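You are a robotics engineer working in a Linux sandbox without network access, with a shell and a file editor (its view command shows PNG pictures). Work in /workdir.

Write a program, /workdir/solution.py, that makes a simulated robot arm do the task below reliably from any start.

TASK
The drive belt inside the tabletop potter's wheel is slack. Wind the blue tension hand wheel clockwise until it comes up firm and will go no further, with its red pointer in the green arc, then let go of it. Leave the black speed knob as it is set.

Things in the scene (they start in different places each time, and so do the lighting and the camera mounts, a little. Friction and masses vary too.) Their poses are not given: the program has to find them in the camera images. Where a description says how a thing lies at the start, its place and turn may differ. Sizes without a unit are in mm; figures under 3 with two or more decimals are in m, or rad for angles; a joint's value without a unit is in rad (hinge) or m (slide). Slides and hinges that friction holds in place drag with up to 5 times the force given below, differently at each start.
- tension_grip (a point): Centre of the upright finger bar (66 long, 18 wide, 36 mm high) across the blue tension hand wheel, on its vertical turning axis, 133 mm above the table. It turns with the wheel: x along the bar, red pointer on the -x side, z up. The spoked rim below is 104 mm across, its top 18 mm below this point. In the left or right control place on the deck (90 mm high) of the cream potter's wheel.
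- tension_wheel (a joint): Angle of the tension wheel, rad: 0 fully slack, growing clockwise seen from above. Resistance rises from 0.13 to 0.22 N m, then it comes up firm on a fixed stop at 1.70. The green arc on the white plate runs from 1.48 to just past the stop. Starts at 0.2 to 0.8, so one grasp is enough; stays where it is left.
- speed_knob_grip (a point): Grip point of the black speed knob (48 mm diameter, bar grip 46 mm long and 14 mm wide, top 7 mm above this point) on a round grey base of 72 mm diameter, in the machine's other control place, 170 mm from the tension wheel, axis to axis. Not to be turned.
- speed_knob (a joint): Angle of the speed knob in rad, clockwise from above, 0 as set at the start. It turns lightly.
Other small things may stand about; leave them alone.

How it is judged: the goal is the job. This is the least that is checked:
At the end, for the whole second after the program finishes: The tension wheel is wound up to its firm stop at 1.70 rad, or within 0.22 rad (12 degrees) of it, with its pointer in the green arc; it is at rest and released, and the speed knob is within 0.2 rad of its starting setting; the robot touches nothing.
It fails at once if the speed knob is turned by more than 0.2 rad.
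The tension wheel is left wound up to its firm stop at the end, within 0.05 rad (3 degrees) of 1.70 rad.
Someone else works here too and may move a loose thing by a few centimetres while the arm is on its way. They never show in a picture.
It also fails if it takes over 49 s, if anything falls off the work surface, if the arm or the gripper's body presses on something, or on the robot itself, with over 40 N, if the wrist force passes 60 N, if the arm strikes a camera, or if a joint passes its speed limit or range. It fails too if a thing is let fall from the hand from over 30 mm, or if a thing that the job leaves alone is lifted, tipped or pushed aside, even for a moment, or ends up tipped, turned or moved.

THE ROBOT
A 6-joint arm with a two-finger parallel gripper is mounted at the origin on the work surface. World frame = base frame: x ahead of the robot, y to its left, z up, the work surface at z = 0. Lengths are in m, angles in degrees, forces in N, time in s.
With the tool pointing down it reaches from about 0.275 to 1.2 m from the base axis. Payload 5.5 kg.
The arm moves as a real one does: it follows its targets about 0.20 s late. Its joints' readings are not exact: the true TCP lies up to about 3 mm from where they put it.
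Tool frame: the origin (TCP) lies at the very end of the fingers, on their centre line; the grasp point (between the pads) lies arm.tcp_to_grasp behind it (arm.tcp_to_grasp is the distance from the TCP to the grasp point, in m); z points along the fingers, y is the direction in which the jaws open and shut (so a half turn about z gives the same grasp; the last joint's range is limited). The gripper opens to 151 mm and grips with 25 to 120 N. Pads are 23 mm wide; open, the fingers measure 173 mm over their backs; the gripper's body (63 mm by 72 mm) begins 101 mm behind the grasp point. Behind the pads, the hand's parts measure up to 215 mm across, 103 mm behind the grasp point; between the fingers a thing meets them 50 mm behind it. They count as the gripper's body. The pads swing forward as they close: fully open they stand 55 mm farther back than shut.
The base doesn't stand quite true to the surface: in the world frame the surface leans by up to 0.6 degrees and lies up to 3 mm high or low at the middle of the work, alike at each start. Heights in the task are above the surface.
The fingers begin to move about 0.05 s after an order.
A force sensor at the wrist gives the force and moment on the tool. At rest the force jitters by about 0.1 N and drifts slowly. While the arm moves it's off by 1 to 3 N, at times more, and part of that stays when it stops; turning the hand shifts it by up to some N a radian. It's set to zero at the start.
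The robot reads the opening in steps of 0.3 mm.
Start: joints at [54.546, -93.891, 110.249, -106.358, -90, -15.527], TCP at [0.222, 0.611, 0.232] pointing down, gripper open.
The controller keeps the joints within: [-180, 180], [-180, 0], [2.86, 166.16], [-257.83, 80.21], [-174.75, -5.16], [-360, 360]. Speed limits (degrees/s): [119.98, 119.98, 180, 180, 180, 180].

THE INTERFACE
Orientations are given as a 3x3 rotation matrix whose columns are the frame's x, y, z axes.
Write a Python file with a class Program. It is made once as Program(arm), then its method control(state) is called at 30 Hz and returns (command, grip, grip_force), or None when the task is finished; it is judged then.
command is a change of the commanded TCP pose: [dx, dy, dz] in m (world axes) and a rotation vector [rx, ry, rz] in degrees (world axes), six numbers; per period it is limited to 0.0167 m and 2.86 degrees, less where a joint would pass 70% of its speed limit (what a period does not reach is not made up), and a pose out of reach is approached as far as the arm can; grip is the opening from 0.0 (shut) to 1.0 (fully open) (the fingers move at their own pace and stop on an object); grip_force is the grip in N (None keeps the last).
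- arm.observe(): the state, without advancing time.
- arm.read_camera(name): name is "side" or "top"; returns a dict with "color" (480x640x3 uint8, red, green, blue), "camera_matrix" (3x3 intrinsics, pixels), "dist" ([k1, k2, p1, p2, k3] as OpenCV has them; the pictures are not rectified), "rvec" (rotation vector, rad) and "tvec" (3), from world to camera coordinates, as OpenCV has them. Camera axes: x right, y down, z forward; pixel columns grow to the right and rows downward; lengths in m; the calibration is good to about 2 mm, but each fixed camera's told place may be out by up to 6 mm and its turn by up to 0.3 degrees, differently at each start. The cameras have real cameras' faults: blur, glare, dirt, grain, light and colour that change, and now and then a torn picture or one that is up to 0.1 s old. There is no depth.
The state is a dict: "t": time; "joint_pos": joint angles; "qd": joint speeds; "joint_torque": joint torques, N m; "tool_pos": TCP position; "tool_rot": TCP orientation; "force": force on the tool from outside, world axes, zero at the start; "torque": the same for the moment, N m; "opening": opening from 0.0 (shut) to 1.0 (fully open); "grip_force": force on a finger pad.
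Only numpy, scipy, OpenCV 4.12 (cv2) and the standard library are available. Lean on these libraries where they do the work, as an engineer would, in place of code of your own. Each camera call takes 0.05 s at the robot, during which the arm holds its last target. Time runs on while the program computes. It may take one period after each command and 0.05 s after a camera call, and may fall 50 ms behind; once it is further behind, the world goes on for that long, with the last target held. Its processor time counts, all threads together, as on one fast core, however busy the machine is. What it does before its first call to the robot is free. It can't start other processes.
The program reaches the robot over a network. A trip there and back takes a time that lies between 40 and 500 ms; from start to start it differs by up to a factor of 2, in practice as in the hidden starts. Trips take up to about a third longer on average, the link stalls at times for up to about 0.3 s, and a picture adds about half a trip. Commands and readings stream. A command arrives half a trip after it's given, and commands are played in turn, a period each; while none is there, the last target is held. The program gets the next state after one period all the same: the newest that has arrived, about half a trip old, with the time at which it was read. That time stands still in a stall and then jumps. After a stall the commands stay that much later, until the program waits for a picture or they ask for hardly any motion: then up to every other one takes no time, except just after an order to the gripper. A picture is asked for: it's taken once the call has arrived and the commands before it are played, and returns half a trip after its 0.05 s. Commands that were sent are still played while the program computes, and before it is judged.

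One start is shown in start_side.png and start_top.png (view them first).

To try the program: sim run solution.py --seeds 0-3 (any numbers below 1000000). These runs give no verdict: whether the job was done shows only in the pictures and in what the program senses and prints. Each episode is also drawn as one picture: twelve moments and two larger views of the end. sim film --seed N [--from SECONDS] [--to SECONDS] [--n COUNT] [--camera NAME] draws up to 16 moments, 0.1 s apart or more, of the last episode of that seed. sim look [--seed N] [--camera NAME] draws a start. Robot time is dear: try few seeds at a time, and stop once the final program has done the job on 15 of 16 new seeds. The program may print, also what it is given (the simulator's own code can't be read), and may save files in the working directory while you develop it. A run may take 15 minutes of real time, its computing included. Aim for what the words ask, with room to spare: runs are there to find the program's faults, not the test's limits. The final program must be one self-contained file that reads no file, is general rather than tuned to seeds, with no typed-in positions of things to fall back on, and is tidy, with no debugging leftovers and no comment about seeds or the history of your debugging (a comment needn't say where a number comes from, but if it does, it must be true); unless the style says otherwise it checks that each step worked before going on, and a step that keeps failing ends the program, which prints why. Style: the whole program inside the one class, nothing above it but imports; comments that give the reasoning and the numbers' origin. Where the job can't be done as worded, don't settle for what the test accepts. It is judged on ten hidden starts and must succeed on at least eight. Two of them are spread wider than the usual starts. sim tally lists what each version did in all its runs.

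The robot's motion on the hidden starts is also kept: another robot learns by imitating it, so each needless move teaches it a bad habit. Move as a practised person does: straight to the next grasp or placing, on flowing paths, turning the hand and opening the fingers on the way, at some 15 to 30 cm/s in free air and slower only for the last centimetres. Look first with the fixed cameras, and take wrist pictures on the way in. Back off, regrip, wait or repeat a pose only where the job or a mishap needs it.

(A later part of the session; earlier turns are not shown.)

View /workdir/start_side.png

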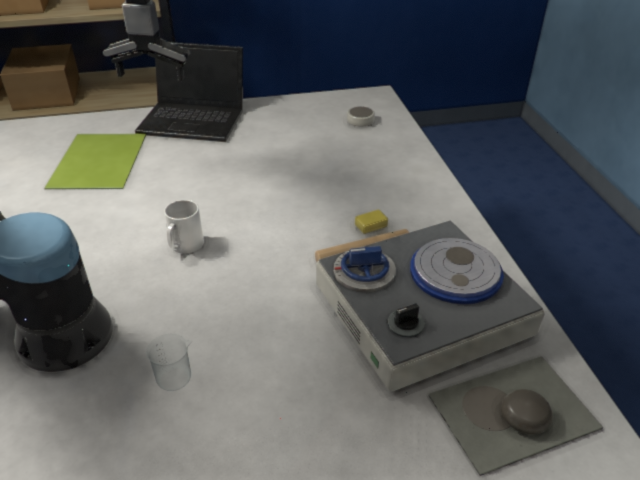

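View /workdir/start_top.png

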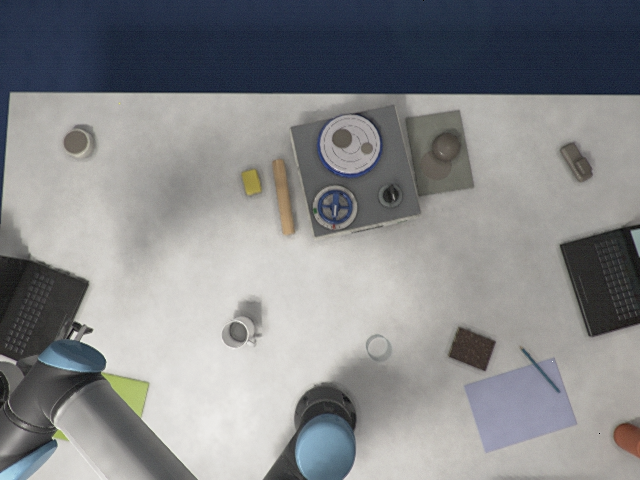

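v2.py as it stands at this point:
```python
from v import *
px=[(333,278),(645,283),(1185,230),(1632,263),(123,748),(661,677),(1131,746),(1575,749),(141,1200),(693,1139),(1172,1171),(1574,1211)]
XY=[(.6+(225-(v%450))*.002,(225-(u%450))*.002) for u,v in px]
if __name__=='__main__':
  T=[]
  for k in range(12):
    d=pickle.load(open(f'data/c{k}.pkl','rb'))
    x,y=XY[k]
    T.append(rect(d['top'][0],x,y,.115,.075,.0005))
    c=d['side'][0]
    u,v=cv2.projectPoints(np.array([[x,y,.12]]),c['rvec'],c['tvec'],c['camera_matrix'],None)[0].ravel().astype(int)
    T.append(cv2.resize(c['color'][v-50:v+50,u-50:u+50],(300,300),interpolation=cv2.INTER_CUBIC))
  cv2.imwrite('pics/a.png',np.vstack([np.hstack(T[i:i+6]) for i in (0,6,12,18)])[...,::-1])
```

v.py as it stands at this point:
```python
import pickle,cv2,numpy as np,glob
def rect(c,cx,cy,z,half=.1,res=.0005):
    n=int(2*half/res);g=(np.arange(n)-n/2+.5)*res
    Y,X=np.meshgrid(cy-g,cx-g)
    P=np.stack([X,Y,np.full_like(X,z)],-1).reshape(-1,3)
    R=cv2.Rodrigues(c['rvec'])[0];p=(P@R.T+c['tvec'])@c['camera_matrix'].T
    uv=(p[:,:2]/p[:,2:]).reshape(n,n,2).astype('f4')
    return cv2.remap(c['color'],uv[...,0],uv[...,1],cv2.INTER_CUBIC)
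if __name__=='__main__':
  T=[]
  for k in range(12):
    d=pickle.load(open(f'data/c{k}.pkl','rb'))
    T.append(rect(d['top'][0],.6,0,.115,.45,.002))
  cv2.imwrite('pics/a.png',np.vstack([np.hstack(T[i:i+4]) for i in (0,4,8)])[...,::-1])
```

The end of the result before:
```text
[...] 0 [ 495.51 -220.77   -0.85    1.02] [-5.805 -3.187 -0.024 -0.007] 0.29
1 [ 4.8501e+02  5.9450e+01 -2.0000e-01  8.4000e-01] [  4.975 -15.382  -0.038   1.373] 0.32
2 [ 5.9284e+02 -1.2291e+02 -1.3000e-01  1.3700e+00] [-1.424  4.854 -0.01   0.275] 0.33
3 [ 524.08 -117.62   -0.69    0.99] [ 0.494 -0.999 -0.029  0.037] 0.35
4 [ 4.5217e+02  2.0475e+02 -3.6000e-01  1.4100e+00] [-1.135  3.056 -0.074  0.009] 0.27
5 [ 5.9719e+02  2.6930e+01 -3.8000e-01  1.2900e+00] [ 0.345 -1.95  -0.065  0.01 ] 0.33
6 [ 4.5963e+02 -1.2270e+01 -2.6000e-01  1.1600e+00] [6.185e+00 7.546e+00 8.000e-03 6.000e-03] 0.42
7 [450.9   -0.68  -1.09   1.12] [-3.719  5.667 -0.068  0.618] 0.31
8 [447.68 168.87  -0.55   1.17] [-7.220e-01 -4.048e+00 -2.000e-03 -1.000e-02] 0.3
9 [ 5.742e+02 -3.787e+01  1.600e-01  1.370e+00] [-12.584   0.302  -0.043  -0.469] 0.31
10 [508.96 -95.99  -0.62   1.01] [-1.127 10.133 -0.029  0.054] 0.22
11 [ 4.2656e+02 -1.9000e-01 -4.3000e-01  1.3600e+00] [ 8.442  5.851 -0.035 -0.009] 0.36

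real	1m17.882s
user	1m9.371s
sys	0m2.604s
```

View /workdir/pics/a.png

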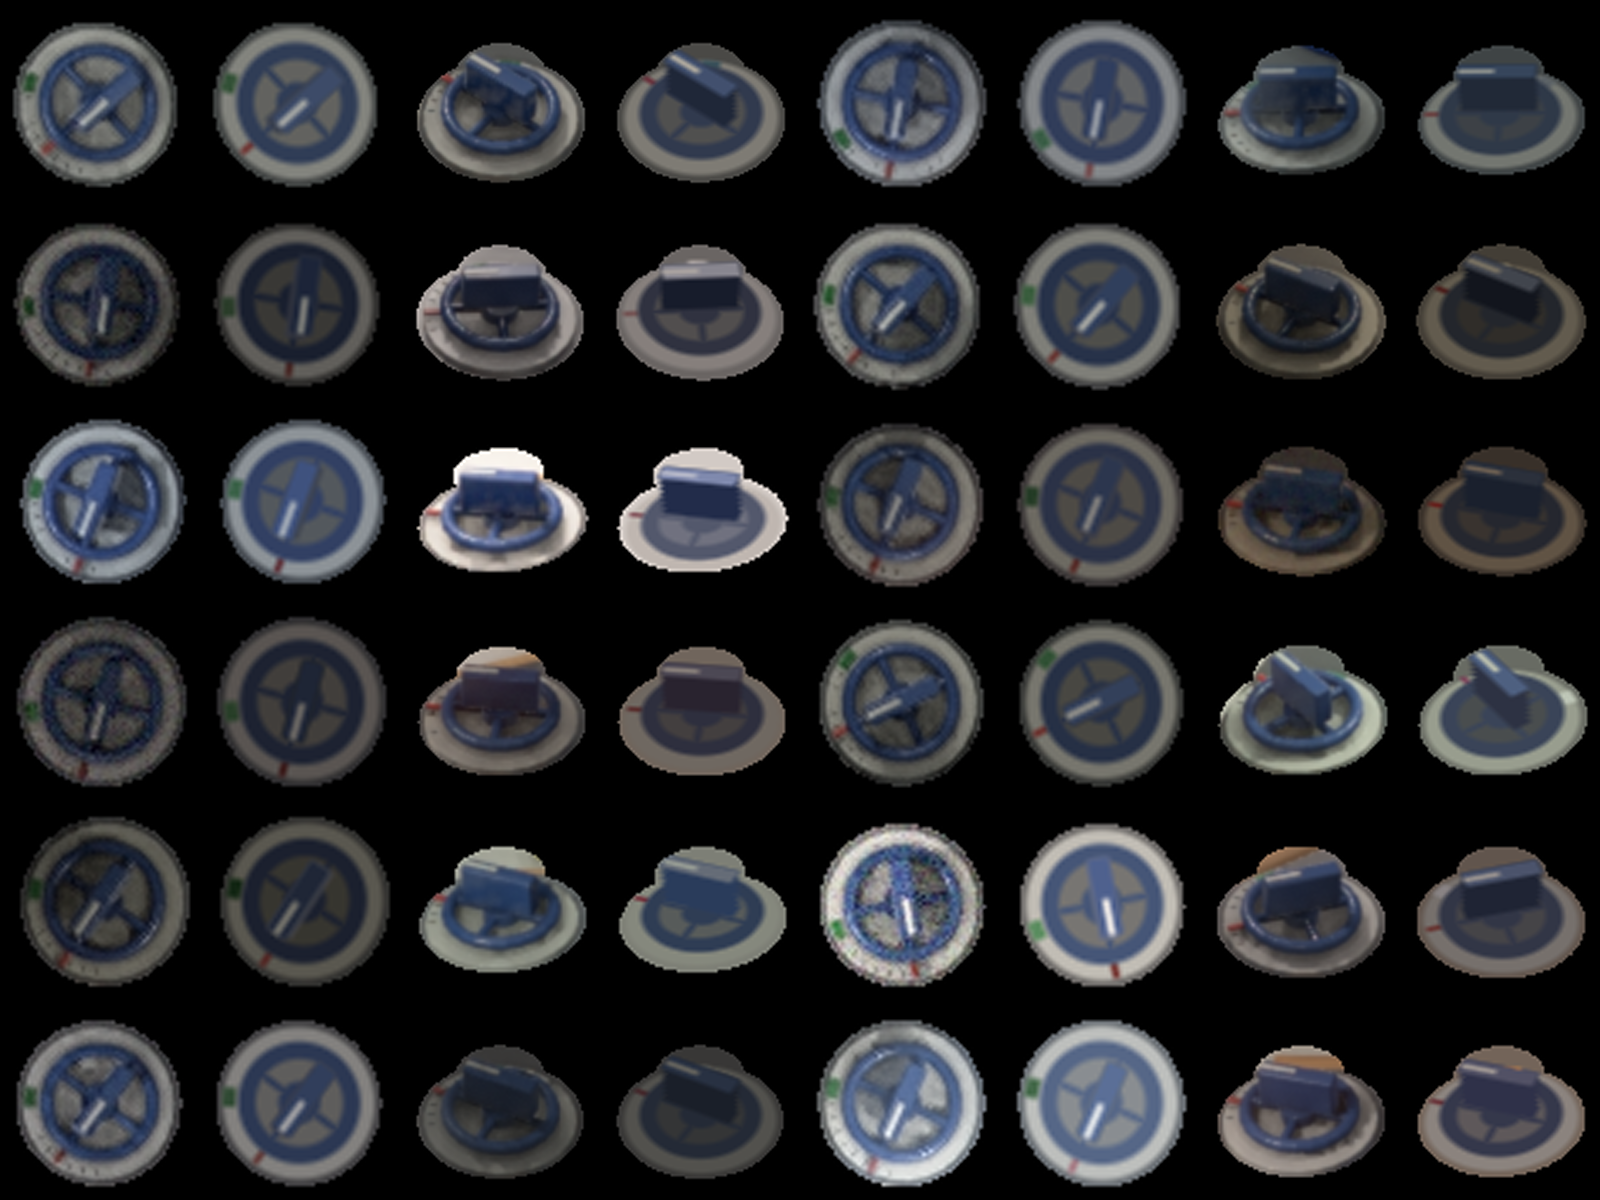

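```bash
cd /workdir; cat > solution.py <<'E'
import cv2
import numpy as np
from scipy.optimize import least_squares
from scipy.spatial.transform import Rotation


class Program:
    class Failed(Exception):
        """A step did not work; the message says why."""

    DT = 1 / 30
    FULL_OPENING = 0.151
    BAR_WIDTH = 0.018
    BAR_BOTTOM, BAR_TOP = 0.115, 0.151
    PLATE_Z, PLATE_R = 0.098, 0.066
    RIM_Z, RIM_R, RIM_HALF = 0.108, 0.0455, 0.007
    GRASP_Z = 0.125
    HOVER_Z = 0.190
    OPEN = 0.060
    ARC_TO_STOP = 0.10

    def __init__(self, arm):
        self.arm = arm
        self.state = None
        self.steps = self.job()

    def control(self, state):
        self.state = state
        return next(self.steps, None)

    # ------------------------------------------------------------------ vision
    @staticmethod
    def project(picture, points):
        return cv2.projectPoints(np.asarray(points, float), picture["rvec"], picture["tvec"],
                                 picture["camera_matrix"], picture["dist"])[0][:, 0]

    def rim_candidates(self, picture, centre, reach, count):
        cell = 0.003
        n = int((reach + self.PLATE_R) / cell)
        steps = np.arange(-n, n + 1) * cell
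        rot = cv2.Rodrigues(picture["rvec"])[0]
        corner = [centre.real + steps[0], centre.imag + steps[0], self.RIM_Z]
        plane = np.c_[rot[:, :2] * cell, rot @ corner + picture["tvec"]]
        image = cv2.undistort(picture["color"], picture["camera_matrix"], picture["dist"]) if np.any(picture["dist"]) else picture["color"]
        flat = cv2.warpPerspective(image, picture["camera_matrix"] @ plane, (len(steps),) * 2,
                                   flags=cv2.INTER_LINEAR | cv2.WARP_INVERSE_MAP, borderMode=cv2.BORDER_REPLICATE)
        flat = cv2.GaussianBlur(flat.astype(np.float32), (0, 0), 1)
        blue = (flat[..., 2] - flat[..., 0]) / (flat[..., 2] + flat[..., 0] + 20)
        m = int(self.PLATE_R / cell)
        radius = np.hypot(*np.mgrid[-m:m + 1, -m:m + 1]) * cell
        ring = np.clip(1.5 - abs(radius - self.RIM_R) / self.RIM_HALF, 0, 1) + 0.5 * (radius < self.RIM_R - self.RIM_HALF)
        score = cv2.matchTemplate(blue, ring.astype(np.float32), cv2.TM_CCOEFF_NORMED)
        found = []
        for _ in range(count):
            _, best, _, (i, j) = cv2.minMaxLoc(score)
            found.append((centre + steps[i + m] + 1j * steps[j + m], best))
            cv2.circle(score, (i, j), m, -1, -1)
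        return found

    def patch(self, picture, centre):
        rot = cv2.Rodrigues(picture["rvec"])[0]
        eye = -rot.T @ picture["tvec"]
        box = self.project(picture, [[centre.real + x, centre.imag + y, z] for x in (-0.075, 0.075)
                                     for y in (-0.075, 0.075) for z in (self.PLATE_Z, self.BAR_TOP)])
        size = picture["color"].shape[1::-1]
        (u0, v0), (u1, v1) = np.clip([box.min(0), box.max(0)], 0, np.subtract(size, 1)).astype(int)
        v, u = np.mgrid[v0:v1 + 1, u0:u1 + 1].reshape(2, -1)
        rays = cv2.undistortPoints(np.c_[u, v].astype(float)[:, None], picture["camera_matrix"], picture["dist"])[:, 0]
        rays = np.c_[rays, np.ones(len(u))] @ rot
        slope = (rays[:, 0] + 1j * rays[:, 1]) / rays[:, 2]
        foot = eye[0] + 1j * eye[1] - slope * eye[2]
        keep = (abs(foot + slope * self.PLATE_Z - centre) < 0.070) | (abs(foot + slope * self.BAR_TOP - centre) < 0.038)
        return foot[keep], slope[keep], picture["color"][v[keep], u[keep]].astype(float)

    def paint(self, patch, centre, yaw):
        foot, slope, colours = patch
        turn = np.exp(-1j * yaw)
        foot, slope = ((foot - centre) * turn).astype(np.complex64), (slope * turn).astype(np.complex64)

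        def inside(depth):
            return np.clip(0.5 + depth / 0.0055, 0, 1)

        def band(value, half):
            return inside(half - value) - inside(-half - value)

        def box(point, half_x, half_y):
            return band(point.real, half_x) * band(point.imag, half_y)

        plate, rim = abs(foot + slope * self.PLATE_Z), foot + slope * self.RIM_Z
        bar = box(foot + slope * np.linspace(self.BAR_BOTTOM, self.BAR_TOP, 6, dtype=np.float32)[:, None], 0.033, self.BAR_WIDTH / 2)
        wheel = np.max([band(abs(rim) - self.RIM_R, self.RIM_HALF), inside(0.018 - abs(rim)),
                        box(rim, self.RIM_R, 0.003), box(rim, 0.003, self.RIM_R)], 0)
        layers = np.array([box(foot + slope * self.BAR_TOP + 0.0175, 0.0155, 0.0025),
                           box(rim + 0.0585, 0.007, 0.0025),
                           bar[-1], bar.max(0), wheel,
                           inside(self.RIM_R - plate), inside(self.PLATE_R - plate), np.ones(len(foot))])
        layers[1] *= 1 - layers[3]
        layers[1:] *= np.cumprod(1 - layers[:-1], 0)
        palette = np.linalg.solve(layers @ layers.T + 1e-3 * np.eye(len(layers)), layers @ colours)
        return (layers.T @ palette - colours) / (colours.std(0).mean() + 1), palette

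    def fit(self, picture, centre, yaws):
        patch = self.patch(picture, centre)
        yaw = min(yaws, key=lambda a: np.square(self.paint(patch, centre, a)[0]).sum())
        pose = [centre.real, centre.imag, yaw]
        for _ in range(2):
            pose = least_squares(lambda p: self.paint(patch, p[0] + 1j * p[1], p[2])[0].ravel(), pose,
                                 x_scale=[1, 1, 25], ftol=1e-3, max_nfev=6,
                                 jac=lambda p: np.array([(self.paint(patch, p[0] + 1j * p[1] + d, p[2] + a)[0] - self.paint(patch, p[0] + 1j * p[1], p[2])[0]).ravel() / abs(d + a) for d, a in ((2e-4, 0), (2e-4j, 0), (0, 5e-3))]).T).x
            patch = self.patch(picture, pose[0] + 1j * pose[1])
        error, palette = self.paint(patch, pose[0] + 1j * pose[1], pose[2])
        return pose[0] + 1j * pose[1], pose[2], np.square(error).mean(), palette
E
cat > tv.py <<'E'
import pickle,time,numpy as np,glob
from solution import Program
from v2 import XY
P=Program.__new__(Program)
np.set_printoptions(precision=2,suppress=True,linewidth=200)
for k in range(12):
    d=pickle.load(open(f'data/c{k}.pkl','rb'));r=[]
    for n in('top','side'):
        t=time.process_time();c=P.rim_candidates(d[n][1],.6+0j,.5,3);t1=time.process_time()
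        print(k,n,[(round(abs(a-complex(*XY[k]))*1e3),round(b,2)) for a,b in c],end=' ')
        f=[P.fit(d[n][1],a,np.arange(0,6.28,.2)) for a,b in c];r.append(f[0])
        print(np.array([x[2] for x in f]),'t',round(t1-t,3),round((time.process_time()-t1)/3,3),f[0][3][[1,4,6]].round().ravel())
    print('   ',np.round((r[1][0]-r[0][0])*1e3,1),np.degrees(r[1][1]-r[0][1]).round(1))
E
OMP_NUM_THREADS=1 python3 tv.py
```

```text
0 top [(6, 0.84), (503, 0.63), (523, 0.56)] [0.24 0.72 0.71] t 0.038 0.182 [102.  42.  44.  47.  60.  87. 128. 130. 123.]
0 side [(8, 0.77), (257, 0.5), (545, 0.47)] [0.33 0.64 0.47] t 0.021 0.197 [121.  64.  71.  50.  60.  83. 121. 119. 112.]
    (-5.8-2.7j) -0.6
1 top [(2, 0.82), (525, 0.48), (331, 0.46)] [0.32 0.49 0.76] t 0.024 0.193 [107.  63.  69.  49.  60.  90. 129. 133. 135.]
1 side [(16, 0.66), (748, 0.51), (364, 0.5)] [0.34 0.48 0.76] t 0.027 0.248 [135.  98.  98.  46.  57.  77. 110. 113. 108.]
    (5.3-14.3j) -2.1
2 top [(5, 0.81), (385, 0.41), (589, 0.4)] [0.26 0.68 0.65] t 0.02 0.21 [59. 23. 24. 26. 33. 49. 97. 96. 91.]
2 side [(1, 0.68), (373, 0.49), (749, 0.46)] [0.34 0.47 0.7 ] t 0.019 0.193 [177. 170. 167.  49.  52.  67. 122. 116. 113.]
    (-1.4+3.1j) -180.9
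3 top [(3, 0.83), (563, 0.52), (533, 0.51)] [0.3  0.78 0.74] t 0.025 0.137 [ 92.  38.  39.  39.  50.  75. 125. 126. 119.]
3 side [(3, 0.77), (306, 0.51), (435, 0.51)] [0.38 0.53 0.58] t 0.023 0.239 [99. 50. 45. 36. 40. 48. 92. 86. 73.]
    (0.4-1j) -2.0
4 top [(1, 0.84), (417, 0.49), (703, 0.49)] [0.35 0.67 0.38] t 0.019 0.184 [ 87.  38.  50.  51.  65. 102. 137. 145. 149.]
4 side [(10, 0.72), (599, 0.64), (536, 0.58)] [0.38 0.69 0.59] t 0.016 0.232 [268. 259. 246.  76.  83. 109. 176. 167. 160.]
    (-1.3+2.3j) -178.3
5 top [(1, 0.81), (400, 0.5), (290, 0.42)] [0.33 0.61 0.65] t 0.025 0.187 [ 71.  25.  25.  42.  49.  71. 106. 103.  96.]
5 side [(4, 0.74), (564, 0.49), (167, 0.46)] [0.3  0.67 0.34] t 0.025 0.189 [115.  38.  37.  36.  40.  52.  98.  85.  69.]
    (0.1-1.3j) -1.5
6 top [(1, 0.78), (590, 0.42), (632, 0.42)] [0.25 0.78 0.77] t 0.021 0.164 [56. 20. 17. 30. 36. 52. 91. 88. 83.]
6 side [(11, 0.8), (167, 0.48), (675, 0.45)] [0.41 0.62 0.68] t 0.017 0.23 [ 80.  41.  48.  51.  53.  67. 110. 104.  98.]
    (7.6+4j) 1.9
7 top [(2, 0.83), (264, 0.49), (348, 0.41)] [0.29 0.62 0.49] t 0.019 0.182 [ 96.  33.  34.  38.  48.  69. 114. 115. 106.]
7 side [(8, 0.8), (636, 0.47), (605, 0.46)] [0.33 0.57 0.56] t 0.018 0.233 [137.  78.  88.  57.  69.  94. 145. 150. 135.]
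    (-3.2+6.5j) -2.6
8 top [(3, 0.79), (199, 0.46), (216, 0.45)] [0.33 0.39 0.8 ] t 0.024 0.242 [75. 34. 33. 23. 27. 41. 78. 77. 69.]
8 side [(4, 0.75), (432, 0.51), (697, 0.48)] [0.27 0.54 0.6 ] t 0.015 0.196 [ 96.  33.  52.  46.  60.  85. 133. 137. 126.]
    (-0.5-6.9j) 0.4
9 top [(3, 0.82), (189, 0.44), (626, 0.42)] [0.31 0.5  0.79] t 0.017 0.188 [ 98.  40.  40.  71.  86. 121. 187. 186. 177.]
9 side [(8, 0.72), (424, 0.51), (203, 0.49)] [0.34 0.5  0.31] t 0.018 0.215 [100.  39.  37.  52.  57.  77. 113. 107. 104.]
    (-12.5+0.4j) 0.8
10 top [(3, 0.83), (423, 0.54), (293, 0.47)] [0.19 0.72 0.7 ] t 0.016 0.186 [ 83.  44.  45.  43.  54.  81. 124. 124. 121.]
10 side [(10, 0.82), (432, 0.55), (341, 0.51)] [0.28 0.46 0.66] t 0.018 0.196 [82. 58. 60. 37. 44. 58. 79. 79. 75.]
    (-1+10.4j) -2.1
11 top [(3, 0.82), (489, 0.54), (617, 0.48)] [0.49 0.26 0.71] t 0.018 0.145 [192. 139. 156. 101. 120. 158. 203. 206. 203.]
11 side [(8, 0.77), (311, 0.53), (275, 0.53)] [0.32 0.78 0.25] t 0.017 0.192 [124.  59.  66.  63.  68.  95. 166. 157. 151.]
    (8.3+5.1j) -0.9
```

```bash
cd /workdir; python3 - <<'E'
s=open('solution.py').read()
i=s.index('    def fit(')
s=s[:i].replace(".astype(np.complex64)","").replace(", dtype=np.float32","")+'''    def fit(self, picture, centre, yaws):
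        patch = self.patch(picture, centre)
        yaw = min(yaws, key=lambda a: np.square(self.paint(patch, centre, a)[0]).sum())
        x, y, yaw = least_squares(lambda p: self.paint(patch, p[0] + 1j * p[1], p[2])[0].ravel(),
                                  [centre.real, centre.imag, yaw], x_scale=[0.004, 0.004, 0.1], ftol=1e-4, max_nfev=10).x
        return x + 1j * y, yaw

    def ring_colours(self, picture, centre, angles, height):
        spots = centre + np.array([0.057, 0.060, 0.063])[:, None] * np.exp(1j * angles)
        uv = self.project(picture, np.c_[spots.real.ravel(), spots.imag.ravel(), np.full(spots.size, height)])
        uv = uv.reshape(*spots.shape, 2).astype(np.float32)
        return cv2.remap(picture["color"], uv, None, cv2.INTER_LINEAR).mean(0)

    def job(self):
        top=self.arm.read_camera("top");side=self.arm.read_camera("side")
        c,_=self.rim_candidates(top,.6,.5,1)[0]
        c,yaw=self.fit(top,c,np.arange(0,6.28,.2))
        c2,_=self.rim_candidates(side,c,.03,1)[0]
        c2,yaw2=self.fit(side,c2,[yaw])
        print(c,yaw,c2,yaw2)
        c=(c+c2).real/2+1j*(.7*c+.3*c2).imag
        st=self.state;self.pos=st['tool_pos'].copy();self.yaw=np.arctan2(st['tool_rot'][1,0],st['tool_rot'][0,0])
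        goal=self.yaw+(yaw-self.yaw+.3+np.pi/2)%np.pi-np.pi/2-.3
        self.log=[];self.ph=0
        p0=self.pos.copy();y0=self.yaw;H=np.array([c.real,c.imag,.19]);n=110
        for i in range(1,n+1):
            u=i/n;u=u*u*(3-2*u)
            yield self.go(p0+(H-p0)*u,y0+(goal-y0)*u,.151-.091*u,25)
        pics=[self.arm.read_camera("side")];self.ph=1
        for i in range(1,41):
            u=min(1,i/25);u=u*u*(3-2*u)
            yield self.go(H-[0,0,.065*u],goal,.06,25)
        self.ph=2;f0=self.state['force'].copy();t0=self.state['torque'][2]
        def adm():
            f=self.state['force']-f0;f[2]=0;m=np.linalg.norm(f)
            return self.pos+f*max(0,1-2/(m+1e-9))*1.5e-4*self.DT
        for i in range(90):
            yield self.go(adm(),goal,max(0,.06-.0015*i),25)
        self.ph=3
        for i in range(30):
            yield self.go(adm(),goal,0,100)
        self.ph=4
        for i in range(300):
            if abs(self.state['torque'][2]-t0)>2:break
            yield self.go(adm(),self.yaw-np.radians(12)*self.DT*min(1,i/8),0,100)
        self.ph=5
        for i in range(25):
            yield self.go(adm(),self.yaw,0,100)
        self.ph=6
        for i in range(25):
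            yield self.go(self.pos,self.yaw,.06,100)
        self.ph=7
        for i in range(35):
            yield self.go(self.pos+[0,0,.003*(i<25)],self.yaw,.06,100)
        pics+=[self.arm.read_camera("side"),self.arm.read_camera("top")]
        import pickle,os
        pickle.dump((self.log,[top,side]+pics),open('data/r%d.pkl'%sum(f[0]=='r' for f in os.listdir('data')),'wb'))

    def go(self,pos,yaw,w,f):
        st=self.state
        self.log.append([st['t'],self.ph,*self.pos*1e3,np.degrees(self.yaw),*st['tool_pos']*1e3,np.degrees(np.arctan2(st['tool_rot'][1,0],st['tool_rot'][0,0])),*st['force'],*st['torque'],w*1e3,st['opening']*151,st['grip_force']])
        cmd=[*(pos-self.pos),0,0,np.degrees(yaw-self.yaw)];self.pos=np.array(pos);self.yaw=yaw
        return cmd,w/.151,f
'''
open('exp.py','w').write(s)
E
sim run exp.py --seeds 0; cat > pl.py <<'E'
import pickle,numpy as np,sys
L=np.array(pickle.load(open(f'data/r{sys.argv[1]}.pkl','rb'))[0]);st=int(sys.argv[2])
ref=L[L[:,1]==2][0,2:5].copy();L[:,2:5]-=ref;L[:,6:9]-=ref
print('t ph | cmd xyz yaw | meas xyz yaw | F | T | wcmd w gf')
for r in L[L[:,1]>=float(sys.argv[3]) if len(sys.argv)>3 else L[:,1]>=1][::st]:print('%.2f %d | %.1f %.1f %.1f %.1f | %.1f %.1f %.1f %.1f | %.1f %.1f %.1f | %.2f %.2f %.2f | %.0f %.1f %.0f'%tuple(r))
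E
python3 pl.py 0 3
```

```text
seed 0: ran (19.83 s)
  peaks (forces smoothed over 0.04 s; joint_speed as a share of its limit): {'wrist_N': 41.54, 'joint_speed': 0.44}
  printed:
    (0.49547282427213607-0.2208543671232227j) 5.425831509106401 (0.48972103942123485-0.2236200801380476j) 5.416161123355675
seed 0 drawn, picture: /workdir/pics/film_13_0.png
1 run
t ph | cmd xyz yaw | meas xyz yaw | F | T | wcmd w gf
3.91 1 | 0.0 -0.0 65.0 130.9 | -6.0 19.1 66.0 129.5 | -2.3 -1.2 -0.6 | -0.13 0.09 -0.01 | 60 60.5 0
4.21 1 | 0.0 0.0 62.4 130.9 | -0.5 1.7 65.1 130.7 | -2.7 -1.2 -0.1 | -0.08 0.10 -0.01 | 60 59.9 0
4.31 1 | 0.0 0.0 55.6 130.9 | -0.2 0.6 64.8 130.8 | -2.7 -1.0 -0.2 | -0.05 0.11 -0.00 | 60 59.9 0
4.40 1 | 0.0 0.0 45.8 130.9 | 0.0 0.1 62.9 130.9 | -3.4 -0.8 0.5 | -0.03 0.12 -0.00 | 60 59.9 0
4.50 1 | 0.0 0.0 34.4 130.9 | 0.1 -0.1 57.9 130.9 | -2.8 -1.0 0.4 | -0.04 0.13 -0.00 | 60 59.9 0
4.61 1 | 0.0 0.0 22.9 130.9 | 0.2 -0.1 49.1 130.9 | -3.0 -0.7 0.4 | -0.03 0.14 -0.01 | 60 59.9 0
4.71 1 | 0.0 0.0 12.4 130.9 | 0.1 -0.1 38.9 130.9 | -3.1 -1.4 0.4 | -0.04 0.12 -0.00 | 60 59.9 0
4.81 1 | 0.0 0.0 4.5 130.9 | 0.1 -0.1 28.4 130.9 | -3.2 -1.5 -0.2 | -0.04 0.13 0.00 | 60 59.9 0
4.90 1 | 0.0 0.0 0.3 130.9 | 0.1 -0.1 19.1 130.9 | -2.7 -1.1 -0.2 | -0.02 0.14 -0.00 | 60 59.9 0
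5.01 1 | 0.0 0.0 0.0 130.9 | 0.0 0.0 9.7 130.9 | -2.6 -1.2 -0.6 | -0.03 0.12 -0.01 | 60 59.9 0
5.11 1 | 0.0 0.0 0.0 130.9 | -0.1 0.1 4.0 130.9 | -3.5 -1.1 -0.8 | -0.03 0.14 -0.01 | 60 59.9 0
5.20 1 | 0.0 0.0 0.0 130.9 | -0.1 0.1 1.6 130.9 | -3.3 -1.3 -0.6 | -0.05 0.14 -0.00 | 60 59.9 0
5.29 1 | 0.0 0.0 0.0 130.9 | -0.1 0.1 0.6 130.9 | -3.0 -1.1 0.0 | -0.04 0.13 -0.00 | 60 59.9 0
5.40 1 | 0.0 0.0 0.0 130.9 | -0.0 0.0 0.2 130.9 | -3.1 -0.7 -0.4 | -0.03 0.13 -0.01 | 60 59.9 0
5.50 2 | 0.0 0.0 0.0 130.9 | -0.0 0.0 0.1 130.9 | -3.2 -1.0 -0.3 | -0.03 0.14 0.00 | 57 59.9 0
5.61 2 | 0.0 0.0 0.0 130.9 | -0.0 -0.0 0.0 130.9 | -2.9 -0.9 0.0 | -0.04 0.13 0.00 | 52 59.1 0
5.70 2 | 0.0 0.0 0.0 130.9 | 0.0 0.0 0.0 130.9 | -3.2 -0.8 -0.2 | -0.05 0.12 -0.00 | 48 54.9 0
5.81 2 | 0.0 0.0 0.0 130.9 | 0.0 0.0 0.0 130.9 | -2.9 -0.6 -0.2 | -0.04 0.12 -0.01 | 44 50.2 0
5.90 2 | 0.0 0.0 0.0 130.9 | 0.0 0.0 0.0 130.9 | -3.0 -1.0 -0.0 | -0.03 0.13 -0.01 | 39 46.0 0
6.01 2 | 0.0 0.0 0.0 130.9 | 0.0 -0.0 0.0 130.9 | -3.1 -0.9 -0.0 | -0.03 0.13 -0.01 | 34 41.1 0
6.11 2 | 0.0 0.0 0.0 130.9 | 0.0 0.0 0.0 130.9 | -3.0 -1.1 0.1 | -0.04 0.12 -0.01 | 30 36.6 0
6.21 2 | 0.0 0.0 0.0 130.9 | -0.0 0.0 -0.0 130.9 | -3.0 -1.0 -0.2 | -0.04 0.13 -0.00 | 25 32.2 0
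6.31 2 | 0.0 0.0 0.0 130.9 | -0.0 0.0 -0.0 130.9 | -3.1 -0.9 -0.2 | -0.03 0.13 -0.00 | 21 27.5 0
6.41 2 | 0.0 0.0 0.0 130.9 | -0.2 -0.3 0.1 130.9 | -16.6 -5.4 11.4 | -1.72 5.50 0.03 | 16 23.3 6
6.51 2 | -0.3 -0.1 0.0 130.9 | -1.2 -1.2 0.4 130.9 | -35.5 -12.5 22.2 | -4.22 12.53 0.03 | 12 19.1 15
6.61 2 | -0.7 -0.3 0.0 130.9 | -1.7 -1.7 0.6 130.8 | -35.8 -11.6 21.9 | -4.22 12.81 0.07 | 8 17.2 23
6.71 2 | -1.2 -0.4 0.0 130.9 | -1.8 -1.8 0.6 130.8 | -33.1 -11.3 20.4 | -4.06 11.70 0.08 | 3 17.2 24
6.81 2 | -1.6 -0.6 0.0 130.9 | -1.9 -1.8 0.6 130.8 | -28.5 -11.1 17.7 | -3.88 10.03 0.09 | 0 17.2 24
6.91 2 | -1.9 -0.7 0.0 130.9 | -2.0 -1.8 0.6 130.8 | -24.1 -10.2 14.9 | -3.68 8.20 0.08 | 0 16.9 24
7.00 2 | -2.2 -0.8 0.0 130.9 | -2.1 -1.9 0.6 130.8 | -19.8 -9.6 12.5 | -3.49 6.60 0.08 | 0 16.9 24
7.11 2 | -2.4 -0.9 0.0 130.9 | -2.2 -1.9 0.6 130.8 | -15.7 -9.1 9.9 | -3.24 4.96 0.08 | 0 16.9 24
7.21 2 | -2.5 -1.0 0.0 130.9 | -2.3 -1.9 0.6 130.9 | -12.4 -8.6 8.3 | -2.99 3.74 0.08 | 0 16.9 24
7.31 2 | -2.6 -1.1 0.0 130.9 | -2.4 -2.0 0.6 130.9 | -9.6 -7.8 7.0 | -2.72 2.80 0.08 | 0 16.9 24
7.41 2 | -2.7 -1.2 0.0 130.9 | -2.4 -2.0 0.7 130.9 | -8.2 -7.3 6.5 | -2.46 2.12 0.07 | 0 16.9 24
7.51 2 | -2.8 -1.3 0.0 130.9 | -2.4 -2.0 0.6 130.9 | -6.9 -6.3 5.8 | -2.19 1.65 0.06 | 0 16.9 24
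7.61 2 | -2.8 -1.3 0.0 130.9 | -2.5 -2.0 0.6 130.9 | -5.9 -5.8 5.8 | -1.94 1.33 0.07 | 0 16.9 24
7.71 2 | -2.8 -1.4 0.0 130.9 | -2.5 -2.1 0.6 130.9 | -5.4 -5.3 5.9 | -1.72 1.11 0.06 | 0 16.9 24
7.81 2 | -2.8 -1.4 0.0 130.9 | -2.5 -2.1 0.6 130.9 | -4.9 -4.8 5.8 | -1.52 0.99 0.07 | 0 16.9 24
7.90 2 | -2.8 -1.4 0.0 130.9 | -2.5 -2.1 0.6 130.9 | -4.8 -4.2 5.9 | -1.37 0.91 0.06 | 0 16.9 24
8.01 2 | -2.8 -1.5 0.0 130.9 | -2.5 -2.1 0.6 130.9 | -4.6 -4.0 6.3 | -1.23 0.83 0.07 | 0 16.9 24
8.09 2 | -2.9 -1.5 0.0 130.9 | -2.5 -2.1 0.6 130.9 | -4.4 -3.6 6.3 | -1.13 0.81 0.07 | 0 16.9 24
8.21 2 | -2.9 -1.5 0.0 130.9 | -2.5 -2.1 0.6 130.9 | -4.3 -3.4 6.5 | -1.04 0.77 0.06 | 0 16.9 24
8.30 2 | -2.9 -1.5 0.0 130.9 | -2.5 -2.1 0.6 130.9 | -4.1 -3.2 6.2 | -0.97 0.76 0.06 | 0 16.9 24
8.41 2 | -2.9 -1.5 0.0 130.9 | -2.5 -2.1 0.6 130.9 | -4.4 -3.3 6.4 | -0.92 0.74 0.06 | 0 16.9 24
8.50 3 | -2.9 -1.5 0.0 130.9 | -2.5 -2.1 0.6 130.9 | -4.0 -2.9 6.4 | -0.88 0.72 0.06 | 0 16.9 24
8.60 3 | -3.0 -1.5 0.0 130.9 | -2.4 -2.2 1.3 130.9 | -12.4 3.5 23.7 | 1.65 3.72 0.11 | 0 13.0 103
8.70 3 | -3.1 -1.4 0.0 130.9 | -2.4 -2.2 1.3 130.9 | -12.0 3.5 23.1 | 1.63 3.65 0.10 | 0 13.0 103
8.81 3 | -3.2 -1.4 0.0 130.9 | -2.4 -2.2 1.3 130.9 | -11.0 2.6 22.0 | 1.38 3.22 0.11 | 0 13.0 103
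8.91 3 | -3.3 -1.3 0.0 130.9 | -2.5 -2.2 1.3 130.9 | -9.7 1.9 20.6 | 1.10 2.71 0.11 | 0 13.0 102
9.00 3 | -3.3 -1.3 0.0 130.9 | -2.5 -2.2 1.3 130.9 | -8.5 1.3 19.3 | 0.84 2.27 0.11 | 0 13.0 102
9.11 3 | -3.4 -1.3 0.0 130.9 | -2.5 -2.2 1.3 130.9 | -7.4 0.6 18.1 | 0.59 1.79 0.10 | 0 13.0 102
9.20 3 | -3.4 -1.3 0.0 130.9 | -2.5 -2.2 1.3 130.9 | -6.4 0.2 17.1 | 0.43 1.46 0.09 | 0 13.0 102
9.31 3 | -3.4 -1.3 0.0 130.9 | -2.5 -2.2 1.3 130.9 | -5.6 -0.4 16.6 | 0.29 1.18 0.09 | 0 13.0 102
9.40 3 | -3.4 -1.3 0.0 130.9 | -2.5 -2.2 1.3 130.9 | -5.0 -0.4 16.1 | 0.23 1.02 0.10 | 0 13.0 102
9.45 4 | -3.4 -1.3 0.0 130.8 | -2.6 -2.1 1.3 130.9 | -5.0 -0.4 15.9 | 0.19 0.97 0.10 | 0 13.0 102
9.61 4 | -3.4 -1.3 0.0 130.4 | -2.6 -2.2 1.3 130.9 | -4.7 -0.6 15.8 | 0.15 0.88 0.10 | 0 13.0 102
9.70 4 | -3.4 -1.3 0.0 129.5 | -2.6 -2.1 1.3 130.8 | -4.8 -0.7 15.9 | 0.14 0.87 0.16 | 0 13.0 102
9.80 4 | -3.4 -1.3 0.0 128.3 | -2.6 -2.1 1.3 130.6 | -4.7 -0.5 15.7 | 0.13 0.85 0.17 | 0 13.0 102
9.91 4 | -3.4 -1.3 0.0 127.1 | -2.6 -2.1 1.3 129.9 | -4.8 -0.6 15.9 | 0.12 0.85 0.17 | 0 13.0 102
10.01 4 | -3.4 -1.3 0.0 125.9 | -2.6 -2.1 1.3 129.0 | -4.9 -0.5 15.6 | 0.13 0.83 0.16 | 0 13.0 102
10.10 4 | -3.4 -1.3 0.0 124.7 | -2.6 -2.1 1.3 128.0 | -4.4 -0.5 16.0 | 0.13 0.82 0.17 | 0 13.0 102
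10.21 4 | -3.4 -1.3 0.0 123.5 | -2.6 -2.1 1.3 126.7 | -4.6 -0.3 15.5 | 0.12 0.79 0.18 | 0 13.0 102
10.31 4 | -3.4 -1.3 0.0 122.3 | -2.5 -2.2 1.3 125.5 | -4.3 -0.8 15.6 | 0.12 0.79 0.17 | 0 13.0 102
10.40 4 | -3.4 -1.3 0.0 121.1 | -2.6 -2.1 1.3 124.4 | -4.5 -0.1 15.7 | 0.13 0.77 0.17 | 0 13.0 102
10.51 4 | -3.4 -1.3 0.0 119.9 | -2.5 -2.1 1.3 123.1 | -4.2 -0.2 15.8 | 0.12 0.76 0.17 | 0 13.0 102
10.60 4 | -3.4 -1.3 0.0 118.7 | -2.5 -2.1 1.3 122.0 | -3.7 -0.3 16.0 | 0.12 0.74 0.18 | 0 13.0 102
10.71 4 | -3.4 -1.3 0.0 117.5 | -2.5 -2.1 1.3 120.7 | -3.9 -0.4 15.8 | 0.12 0.73 0.18 | 0 13.0 102
10.81 4 | -3.4 -1.3 0.0 116.3 | -2.5 -2.2 1.3 119.5 | -4.1 -0.4 15.8 | 0.12 0.71 0.17 | 0 13.0 102
10.91 4 | -3.4 -1.3 0.0 115.1 | -2.5 -2.1 1.3 118.3 | -3.3 -0.1 15.5 | 0.12 0.69 0.18 | 0 13.0 102
11.01 4 | -3.4 -1.3 0.0 113.9 | -2.5 -2.1 1.3 117.1 | -3.6 -0.1 15.3 | 0.12 0.68 0.18 | 0 13.0 102
11.10 4 | -3.4 -1.3 0.0 112.7 | -2.5 -2.1 1.3 116.0 | -3.7 -0.5 15.3 | 0.12 0.67 0.18 | 0 13.0 102
11.21 4 | -3.4 -1.3 0.0 111.5 | -2.5 -2.1 1.3 114.7 | -3.7 0.4 15.1 | 0.12 0.65 0.19 | 0 13.0 102
11.31 4 | -3.4 -1.3 0.0 110.3 | -2.5 -2.1 1.3 113.5 | -3.7 -0.1 15.3 | 0.12 0.63 0.18 | 0 13.0 102
11.40 4 | -3.4 -1.3 0.0 109.1 | -2.5 -2.1 1.3 112.4 | -3.5 0.0 15.5 | 0.12 0.62 0.19 | 0 13.0 102
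11.51 4 | -3.4 -1.3 0.0 107.9 | -2.5 -2.1 1.3 111.1 | -3.2 0.2 14.9 | 0.11 0.60 0.19 | 0 13.0 102
11.61 4 | -3.4 -1.3 0.0 106.7 | -2.5 -2.1 1.3 109.9 | -3.4 0.2 15.5 | 0.11 0.57 0.19 | 0 13.0 102
11.71 4 | -3.4 -1.3 0.0 105.5 | -2.5 -2.1 1.3 108.7 | -3.0 0.2 15.5 | 0.11 0.56 0.19 | 0 13.0 102
11.79 4 | -3.4 -1.3 0.0 104.3 | -2.5 -2.1 1.3 107.7 | -2.7 0.2 15.0 | 0.11 0.54 0.19 | 0 13.0 102
11.91 4 | -3.4 -1.3 0.0 103.1 | -2.5 -2.1 1.3 106.3 | -2.5 0.2 15.5 | 0.11 0.51 0.18 | 0 13.0 102
12.01 4 | -3.4 -1.3 0.0 101.9 | -2.5 -2.1 1.3 105.1 | -2.6 -0.1 14.7 | 0.09 0.49 0.19 | 0 13.0 102
12.11 4 | -3.4 -1.3 0.0 100.7 | -2.5 -2.1 1.3 103.9 | -2.4 0.3 15.3 | 0.10 0.50 0.20 | 0 13.0 102
12.21 4 | -3.4 -1.3 0.0 99.5 | -2.5 -2.1 1.3 102.7 | -2.6 0.3 15.4 | 0.09 0.47 0.21 | 0 13.0 102
12.30 4 | -3.4 -1.3 0.0 98.3 | -2.5 -2.1 1.3 101.6 | -2.6 0.8 14.9 | 0.09 0.46 0.20 | 0 13.0 102
12.41 4 | -3.4 -1.3 0.0 97.1 | -2.5 -2.1 1.3 100.3 | -2.7 0.8 14.9 | 0.09 0.43 0.20 | 0 13.0 102
12.51 4 | -3.4 -1.3 0.0 95.9 | -2.5 -2.1 1.3 99.1 | -1.9 1.0 14.9 | 0.08 0.40 0.20 | 0 13.0 102
12.61 4 | -3.4 -1.3 0.0 94.7 | -2.5 -2.1 1.3 97.9 | -2.0 0.8 15.1 | 0.09 0.39 0.20 | 0 13.0 102
12.70 4 | -3.4 -1.3 0.0 93.5 | -2.5 -2.1 1.3 96.8 | -1.8 0.4 15.0 | 0.08 0.38 0.20 | 0 13.0 102
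12.81 4 | -3.4 -1.3 0.0 92.3 | -2.5 -2.1 1.3 95.5 | -1.4 1.1 15.0 | 0.08 0.35 0.20 | 0 13.0 102
12.90 4 | -3.4 -1.3 0.0 91.1 | -2.5 -2.1 1.3 94.4 | -1.6 0.7 15.0 | 0.06 0.35 0.21 | 0 13.0 102
13.01 4 | -3.4 -1.3 0.0 89.9 | -2.5 -2.1 1.3 93.1 | -1.1 0.2 15.1 | 0.05 0.32 0.20 | 0 13.0 102
13.11 4 | -3.4 -1.2 0.0 88.7 | -2.5 -2.1 1.3 91.9 | -1.2 0.9 14.8 | 0.05 0.30 0.20 | 0 13.0 102
13.21 4 | -3.4 -1.2 0.0 87.5 | -2.5 -2.1 1.3 90.7 | -1.1 0.4 14.9 | 0.04 0.28 0.22 | 0 13.0 102
13.31 4 | -3.4 -1.2 0.0 86.3 | -2.5 -2.1 1.3 89.5 | -1.2 0.4 14.6 | 0.04 0.30 0.22 | 0 13.0 102
13.41 4 | -3.4 -1.2 0.0 85.1 | -2.5 -2.1 1.3 88.3 | -1.3 0.7 14.8 | 0.07 0.30 0.21 | 0 13.0 102
13.51 4 | -3.4 -1.2 0.0 83.9 | -2.5 -2.1 1.3 87.1 | -1.2 1.0 14.9 | 0.07 0.27 0.21 | 0 13.0 102
13.61 4 | -3.4 -1.2 0.0 82.7 | -2.4 -2.1 1.3 85.9 | -0.8 0.8 14.8 | 0.05 0.25 0.21 | 0 13.0 102
13.71 4 | -3.4 -1.2 0.0 81.5 | -2.4 -2.1 1.3 84.7 | -0.9 0.6 14.8 | 0.06 0.25 0.21 | 0 13.0 102
13.81 4 | -3.3 -1.2 0.0 80.3 | -2.4 -2.1 1.3 83.5 | -1.1 0.7 15.0 | 0.06 0.25 0.21 | 0 13.0 102
13.91 4 | -3.3 -1.2 0.0 79.1 | -2.4 -2.1 1.3 82.3 | -0.9 0.8 15.2 | 0.08 0.27 0.22 | 0 13.0 102
14.01 4 | -3.3 -1.2 0.0 77.9 | -2.4 -2.1 1.3 81.1 | -0.8 1.0 15.1 | 0.08 0.26 0.21 | 0 13.0 102
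14.10 4 | -3.3 -1.2 0.0 76.7 | -2.4 -2.1 1.3 80.0 | -0.8 1.0 15.4 | 0.07 0.26 0.22 | 0 13.0 102
14.20 4 | -3.3 -1.2 0.0 75.5 | -2.4 -2.1 1.3 78.8 | -0.5 0.8 14.9 | 0.03 0.28 0.23 | 0 13.0 102
14.30 4 | -3.3 -1.2 0.0 74.3 | -2.4 -2.1 1.3 77.6 | -0.5 0.8 14.9 | -0.01 0.31 0.22 | 0 13.0 102
14.41 4 | -3.3 -1.2 0.0 73.1 | -2.4 -2.1 1.3 76.3 | -0.4 0.4 14.9 | -0.07 0.34 0.22 | 0 13.0 102
14.51 4 | -3.3 -1.2 0.0 71.9 | -2.4 -2.1 1.3 75.1 | -0.5 0.6 15.3 | -0.09 0.38 0.23 | 0 13.0 102
14.61 4 | -3.2 -1.1 0.0 70.7 | -2.4 -2.1 1.3 73.9 | -0.6 0.1 14.9 | -0.12 0.41 0.22 | 0 13.0 102
14.70 4 | -3.2 -1.1 0.0 69.5 | -2.4 -2.1 1.3 72.8 | -0.6 0.2 14.8 | -0.15 0.45 0.23 | 0 13.0 102
14.81 4 | -3.2 -1.1 0.0 68.3 | -2.4 -2.1 1.3 71.5 | -0.4 0.4 15.2 | -0.18 0.47 0.22 | 0 13.0 102
14.90 4 | -3.2 -1.1 0.0 67.1 | -2.3 -2.1 1.3 70.4 | -0.9 -0.1 14.8 | -0.20 0.49 0.23 | 0 13.0 102
15.01 4 | -3.2 -1.1 0.0 65.9 | -2.3 -2.1 1.3 69.1 | -1.1 -0.0 14.9 | -0.23 0.52 0.23 | 0 13.0 102
15.11 4 | -3.2 -1.1 0.0 64.7 | -2.3 -2.1 1.3 67.9 | -0.8 0.2 15.0 | -0.26 0.56 0.23 | 0 13.0 102
15.21 4 | -3.2 -1.1 0.0 63.5 | -2.3 -2.1 1.3 66.7 | -0.8 -0.5 14.9 | -0.38 0.53 0.74 | 0 13.0 102
15.31 4 | -3.2 -1.1 0.0 62.3 | -2.3 -2.1 1.3 65.6 | -1.0 -0.9 14.6 | -0.58 0.59 1.83 | 0 13.0 105
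15.40 5 | -3.2 -1.1 0.0 61.9 | -2.3 -2.1 1.4 64.5 | -1.3 -1.2 15.3 | -0.69 0.74 2.61 | 0 13.0 111
15.51 5 | -3.2 -1.1 0.0 61.9 | -2.3 -2.1 1.4 63.2 | -1.9 -1.3 16.0 | -0.74 0.99 3.38 | 0 13.0 118
15.60 5 | -3.2 -1.1 0.0 61.9 | -2.3 -2.1 1.4 62.5 | -2.0 -1.6 16.7 | -0.74 1.14 3.79 | 0 13.0 122
15.71 5 | -3.2 -1.1 0.0 61.9 | -2.3 -2.1 1.4 62.2 | -1.9 -1.0 16.9 | -0.76 1.19 4.01 | 0 13.0 125
15.80 5 | -3.2 -1.1 0.0 61.9 | -2.3 -2.1 1.4 62.1 | -2.2 -1.0 16.7 | -0.74 1.23 4.05 | 0 13.0 126
15.91 5 | -3.2 -1.1 0.0 61.9 | -2.3 -2.1 1.4 62.0 | -2.3 -0.7 16.7 | -0.74 1.24 4.09 | 0 13.0 126
16.01 5 | -3.2 -1.1 0.0 61.9 | -2.3 -2.1 1.4 62.0 | -2.2 -0.9 16.8 | -0.76 1.24 4.09 | 0 13.0 126
16.11 5 | -3.2 -1.1 0.0 61.9 | -2.3 -2.1 1.4 62.0 | -2.3 -1.1 16.5 | -0.74 1.25 4.10 | 0 13.0 126
16.20 6 | -3.2 -1.1 0.0 61.9 | -2.3 -2.1 1.4 62.0 | -2.2 -1.0 16.7 | -0.75 1.25 4.10 | 60 13.0 126
16.30 6 | -3.2 -1.1 0.0 61.9 | -2.3 -2.1 1.4 62.0 | -0.1 -3.4 3.0 | -1.47 0.65 3.79 | 60 13.9 113
16.40 6 | -3.2 -1.1 0.0 61.9 | -3.0 -1.1 0.2 61.9 | -0.2 -0.1 -0.3 | 0.02 0.07 0.00 | 60 28.6 0
16.51 6 | -3.2 -1.1 0.0 61.9 | -3.2 -1.1 0.0 61.9 | 0.4 0.1 -0.1 | 0.00 0.01 -0.01 | 60 46.0 0
16.61 6 | -3.2 -1.1 0.0 61.9 | -3.2 -1.1 0.0 61.9 | 0.6 0.1 -0.3 | 0.00 0.01 -0.01 | 60 59.6 0
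16.71 6 | -3.2 -1.1 0.0 61.9 | -3.2 -1.1 0.0 61.9 | 0.7 0.1 0.0 | -0.00 0.01 -0.00 | 60 59.9 0
16.81 6 | -3.2 -1.1 0.0 61.9 | -3.2 -1.1 0.0 61.9 | 0.2 0.3 -0.2 | -0.00 0.01 0.00 | 60 59.9 0
16.91 6 | -3.2 -1.1 0.0 61.9 | -3.2 -1.1 0.0 61.9 | 0.6 0.0 0.0 | -0.00 0.01 -0.01 | 60 59.9 0
17.01 7 | -3.2 -1.1 0.0 61.9 | -3.2 -1.1 -0.0 61.9 | 0.6 0.1 -0.1 | -0.01 0.01 -0.01 | 60 59.9 0
17.10 7 | -3.2 -1.1 9.0 61.9 | -3.2 -1.1 0.0 61.9 | 0.6 0.2 -0.1 | 0.00 0.01 -0.01 | 60 59.9 0
17.20 7 | -3.2 -1.1 18.0 61.9 | -3.3 -1.0 0.7 61.9 | 0.6 -0.2 -1.0 | 0.00 0.01 0.00 | 60 59.9 0
17.29 7 | -3.2 -1.1 27.0 61.9 | -3.3 -1.0 4.7 61.9 | 0.2 -0.2 -0.7 | -0.01 0.01 0.00 | 60 59.9 0
17.41 7 | -3.2 -1.1 36.0 61.9 | -3.2 -1.1 13.2 61.9 | 0.4 -0.1 -0.7 | -0.01 0.02 0.00 | 60 59.9 0
17.49 7 | -3.2 -1.1 45.0 61.9 | -3.1 -1.1 20.2 61.9 | 0.6 0.0 -0.7 | -0.02 0.01 -0.00 | 60 59.9 0
17.60 7 | -3.2 -1.1 54.0 61.9 | -3.1 -1.2 29.7 61.9 | 0.3 0.3 -0.9 | 0.00 0.02 -0.00 | 60 59.9 0
17.70 7 | -3.2 -1.1 63.0 61.9 | -3.1 -1.2 38.6 61.9 | -0.2 0.2 -0.1 | 0.00 0.03 -0.00 | 60 59.9 0
17.80 7 | -3.2 -1.1 72.0 61.9 | -3.1 -1.2 47.6 61.9 | 0.6 0.1 0.4 | 0.00 0.01 -0.01 | 60 59.9 0
17.91 7 | -3.2 -1.1 75.0 61.9 | -3.1 -1.2 57.3 61.9 | 0.4 0.4 -0.3 | -0.01 0.01 -0.00 | 60 59.9 0
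18.01 7 | -3.2 -1.1 75.0 61.9 | -3.0 -1.2 66.1 61.9 | 0.2 0.3 0.6 | -0.01 0.01 -0.01 | 60 59.9 0
18.10 7 | -3.2 -1.1 75.0 61.9 | -3.0 -1.3 71.3 61.9 | 0.2 -0.2 0.6 | -0.01 0.03 0.00 | 60 59.9 0
```

View /workdir/pics/film_13_0.png

```bash
cd /workdir; cat > v3.py <<'E'
import pickle,cv2,numpy as np,sys
rows=[]
for k in sys.argv[1:]:
  L,P=pickle.load(open(f'data/r{k}.pkl','rb'))[:2];L=np.array(L);x,y=L[-1,2:4]/1e3;T=[]
  for c in P[:5]:
    u,v=cv2.projectPoints(np.array([[x,y,.15]]),c['rvec'],c['tvec'],c['camera_matrix'],None)[0].ravel().astype(int)
    T.append(cv2.resize(cv2.getRectSubPix(c['color'],(160,160),(float(u),float(v))),(380,380),interpolation=cv2.INTER_CUBIC))
  rows.append(np.hstack(T+[T[0]*0]*(5-len(T))))
cv2.imwrite('pics/a.png',np.vstack(rows)[...,::-1])
E
python3 v3.py 0
```

View /workdir/pics/a.png

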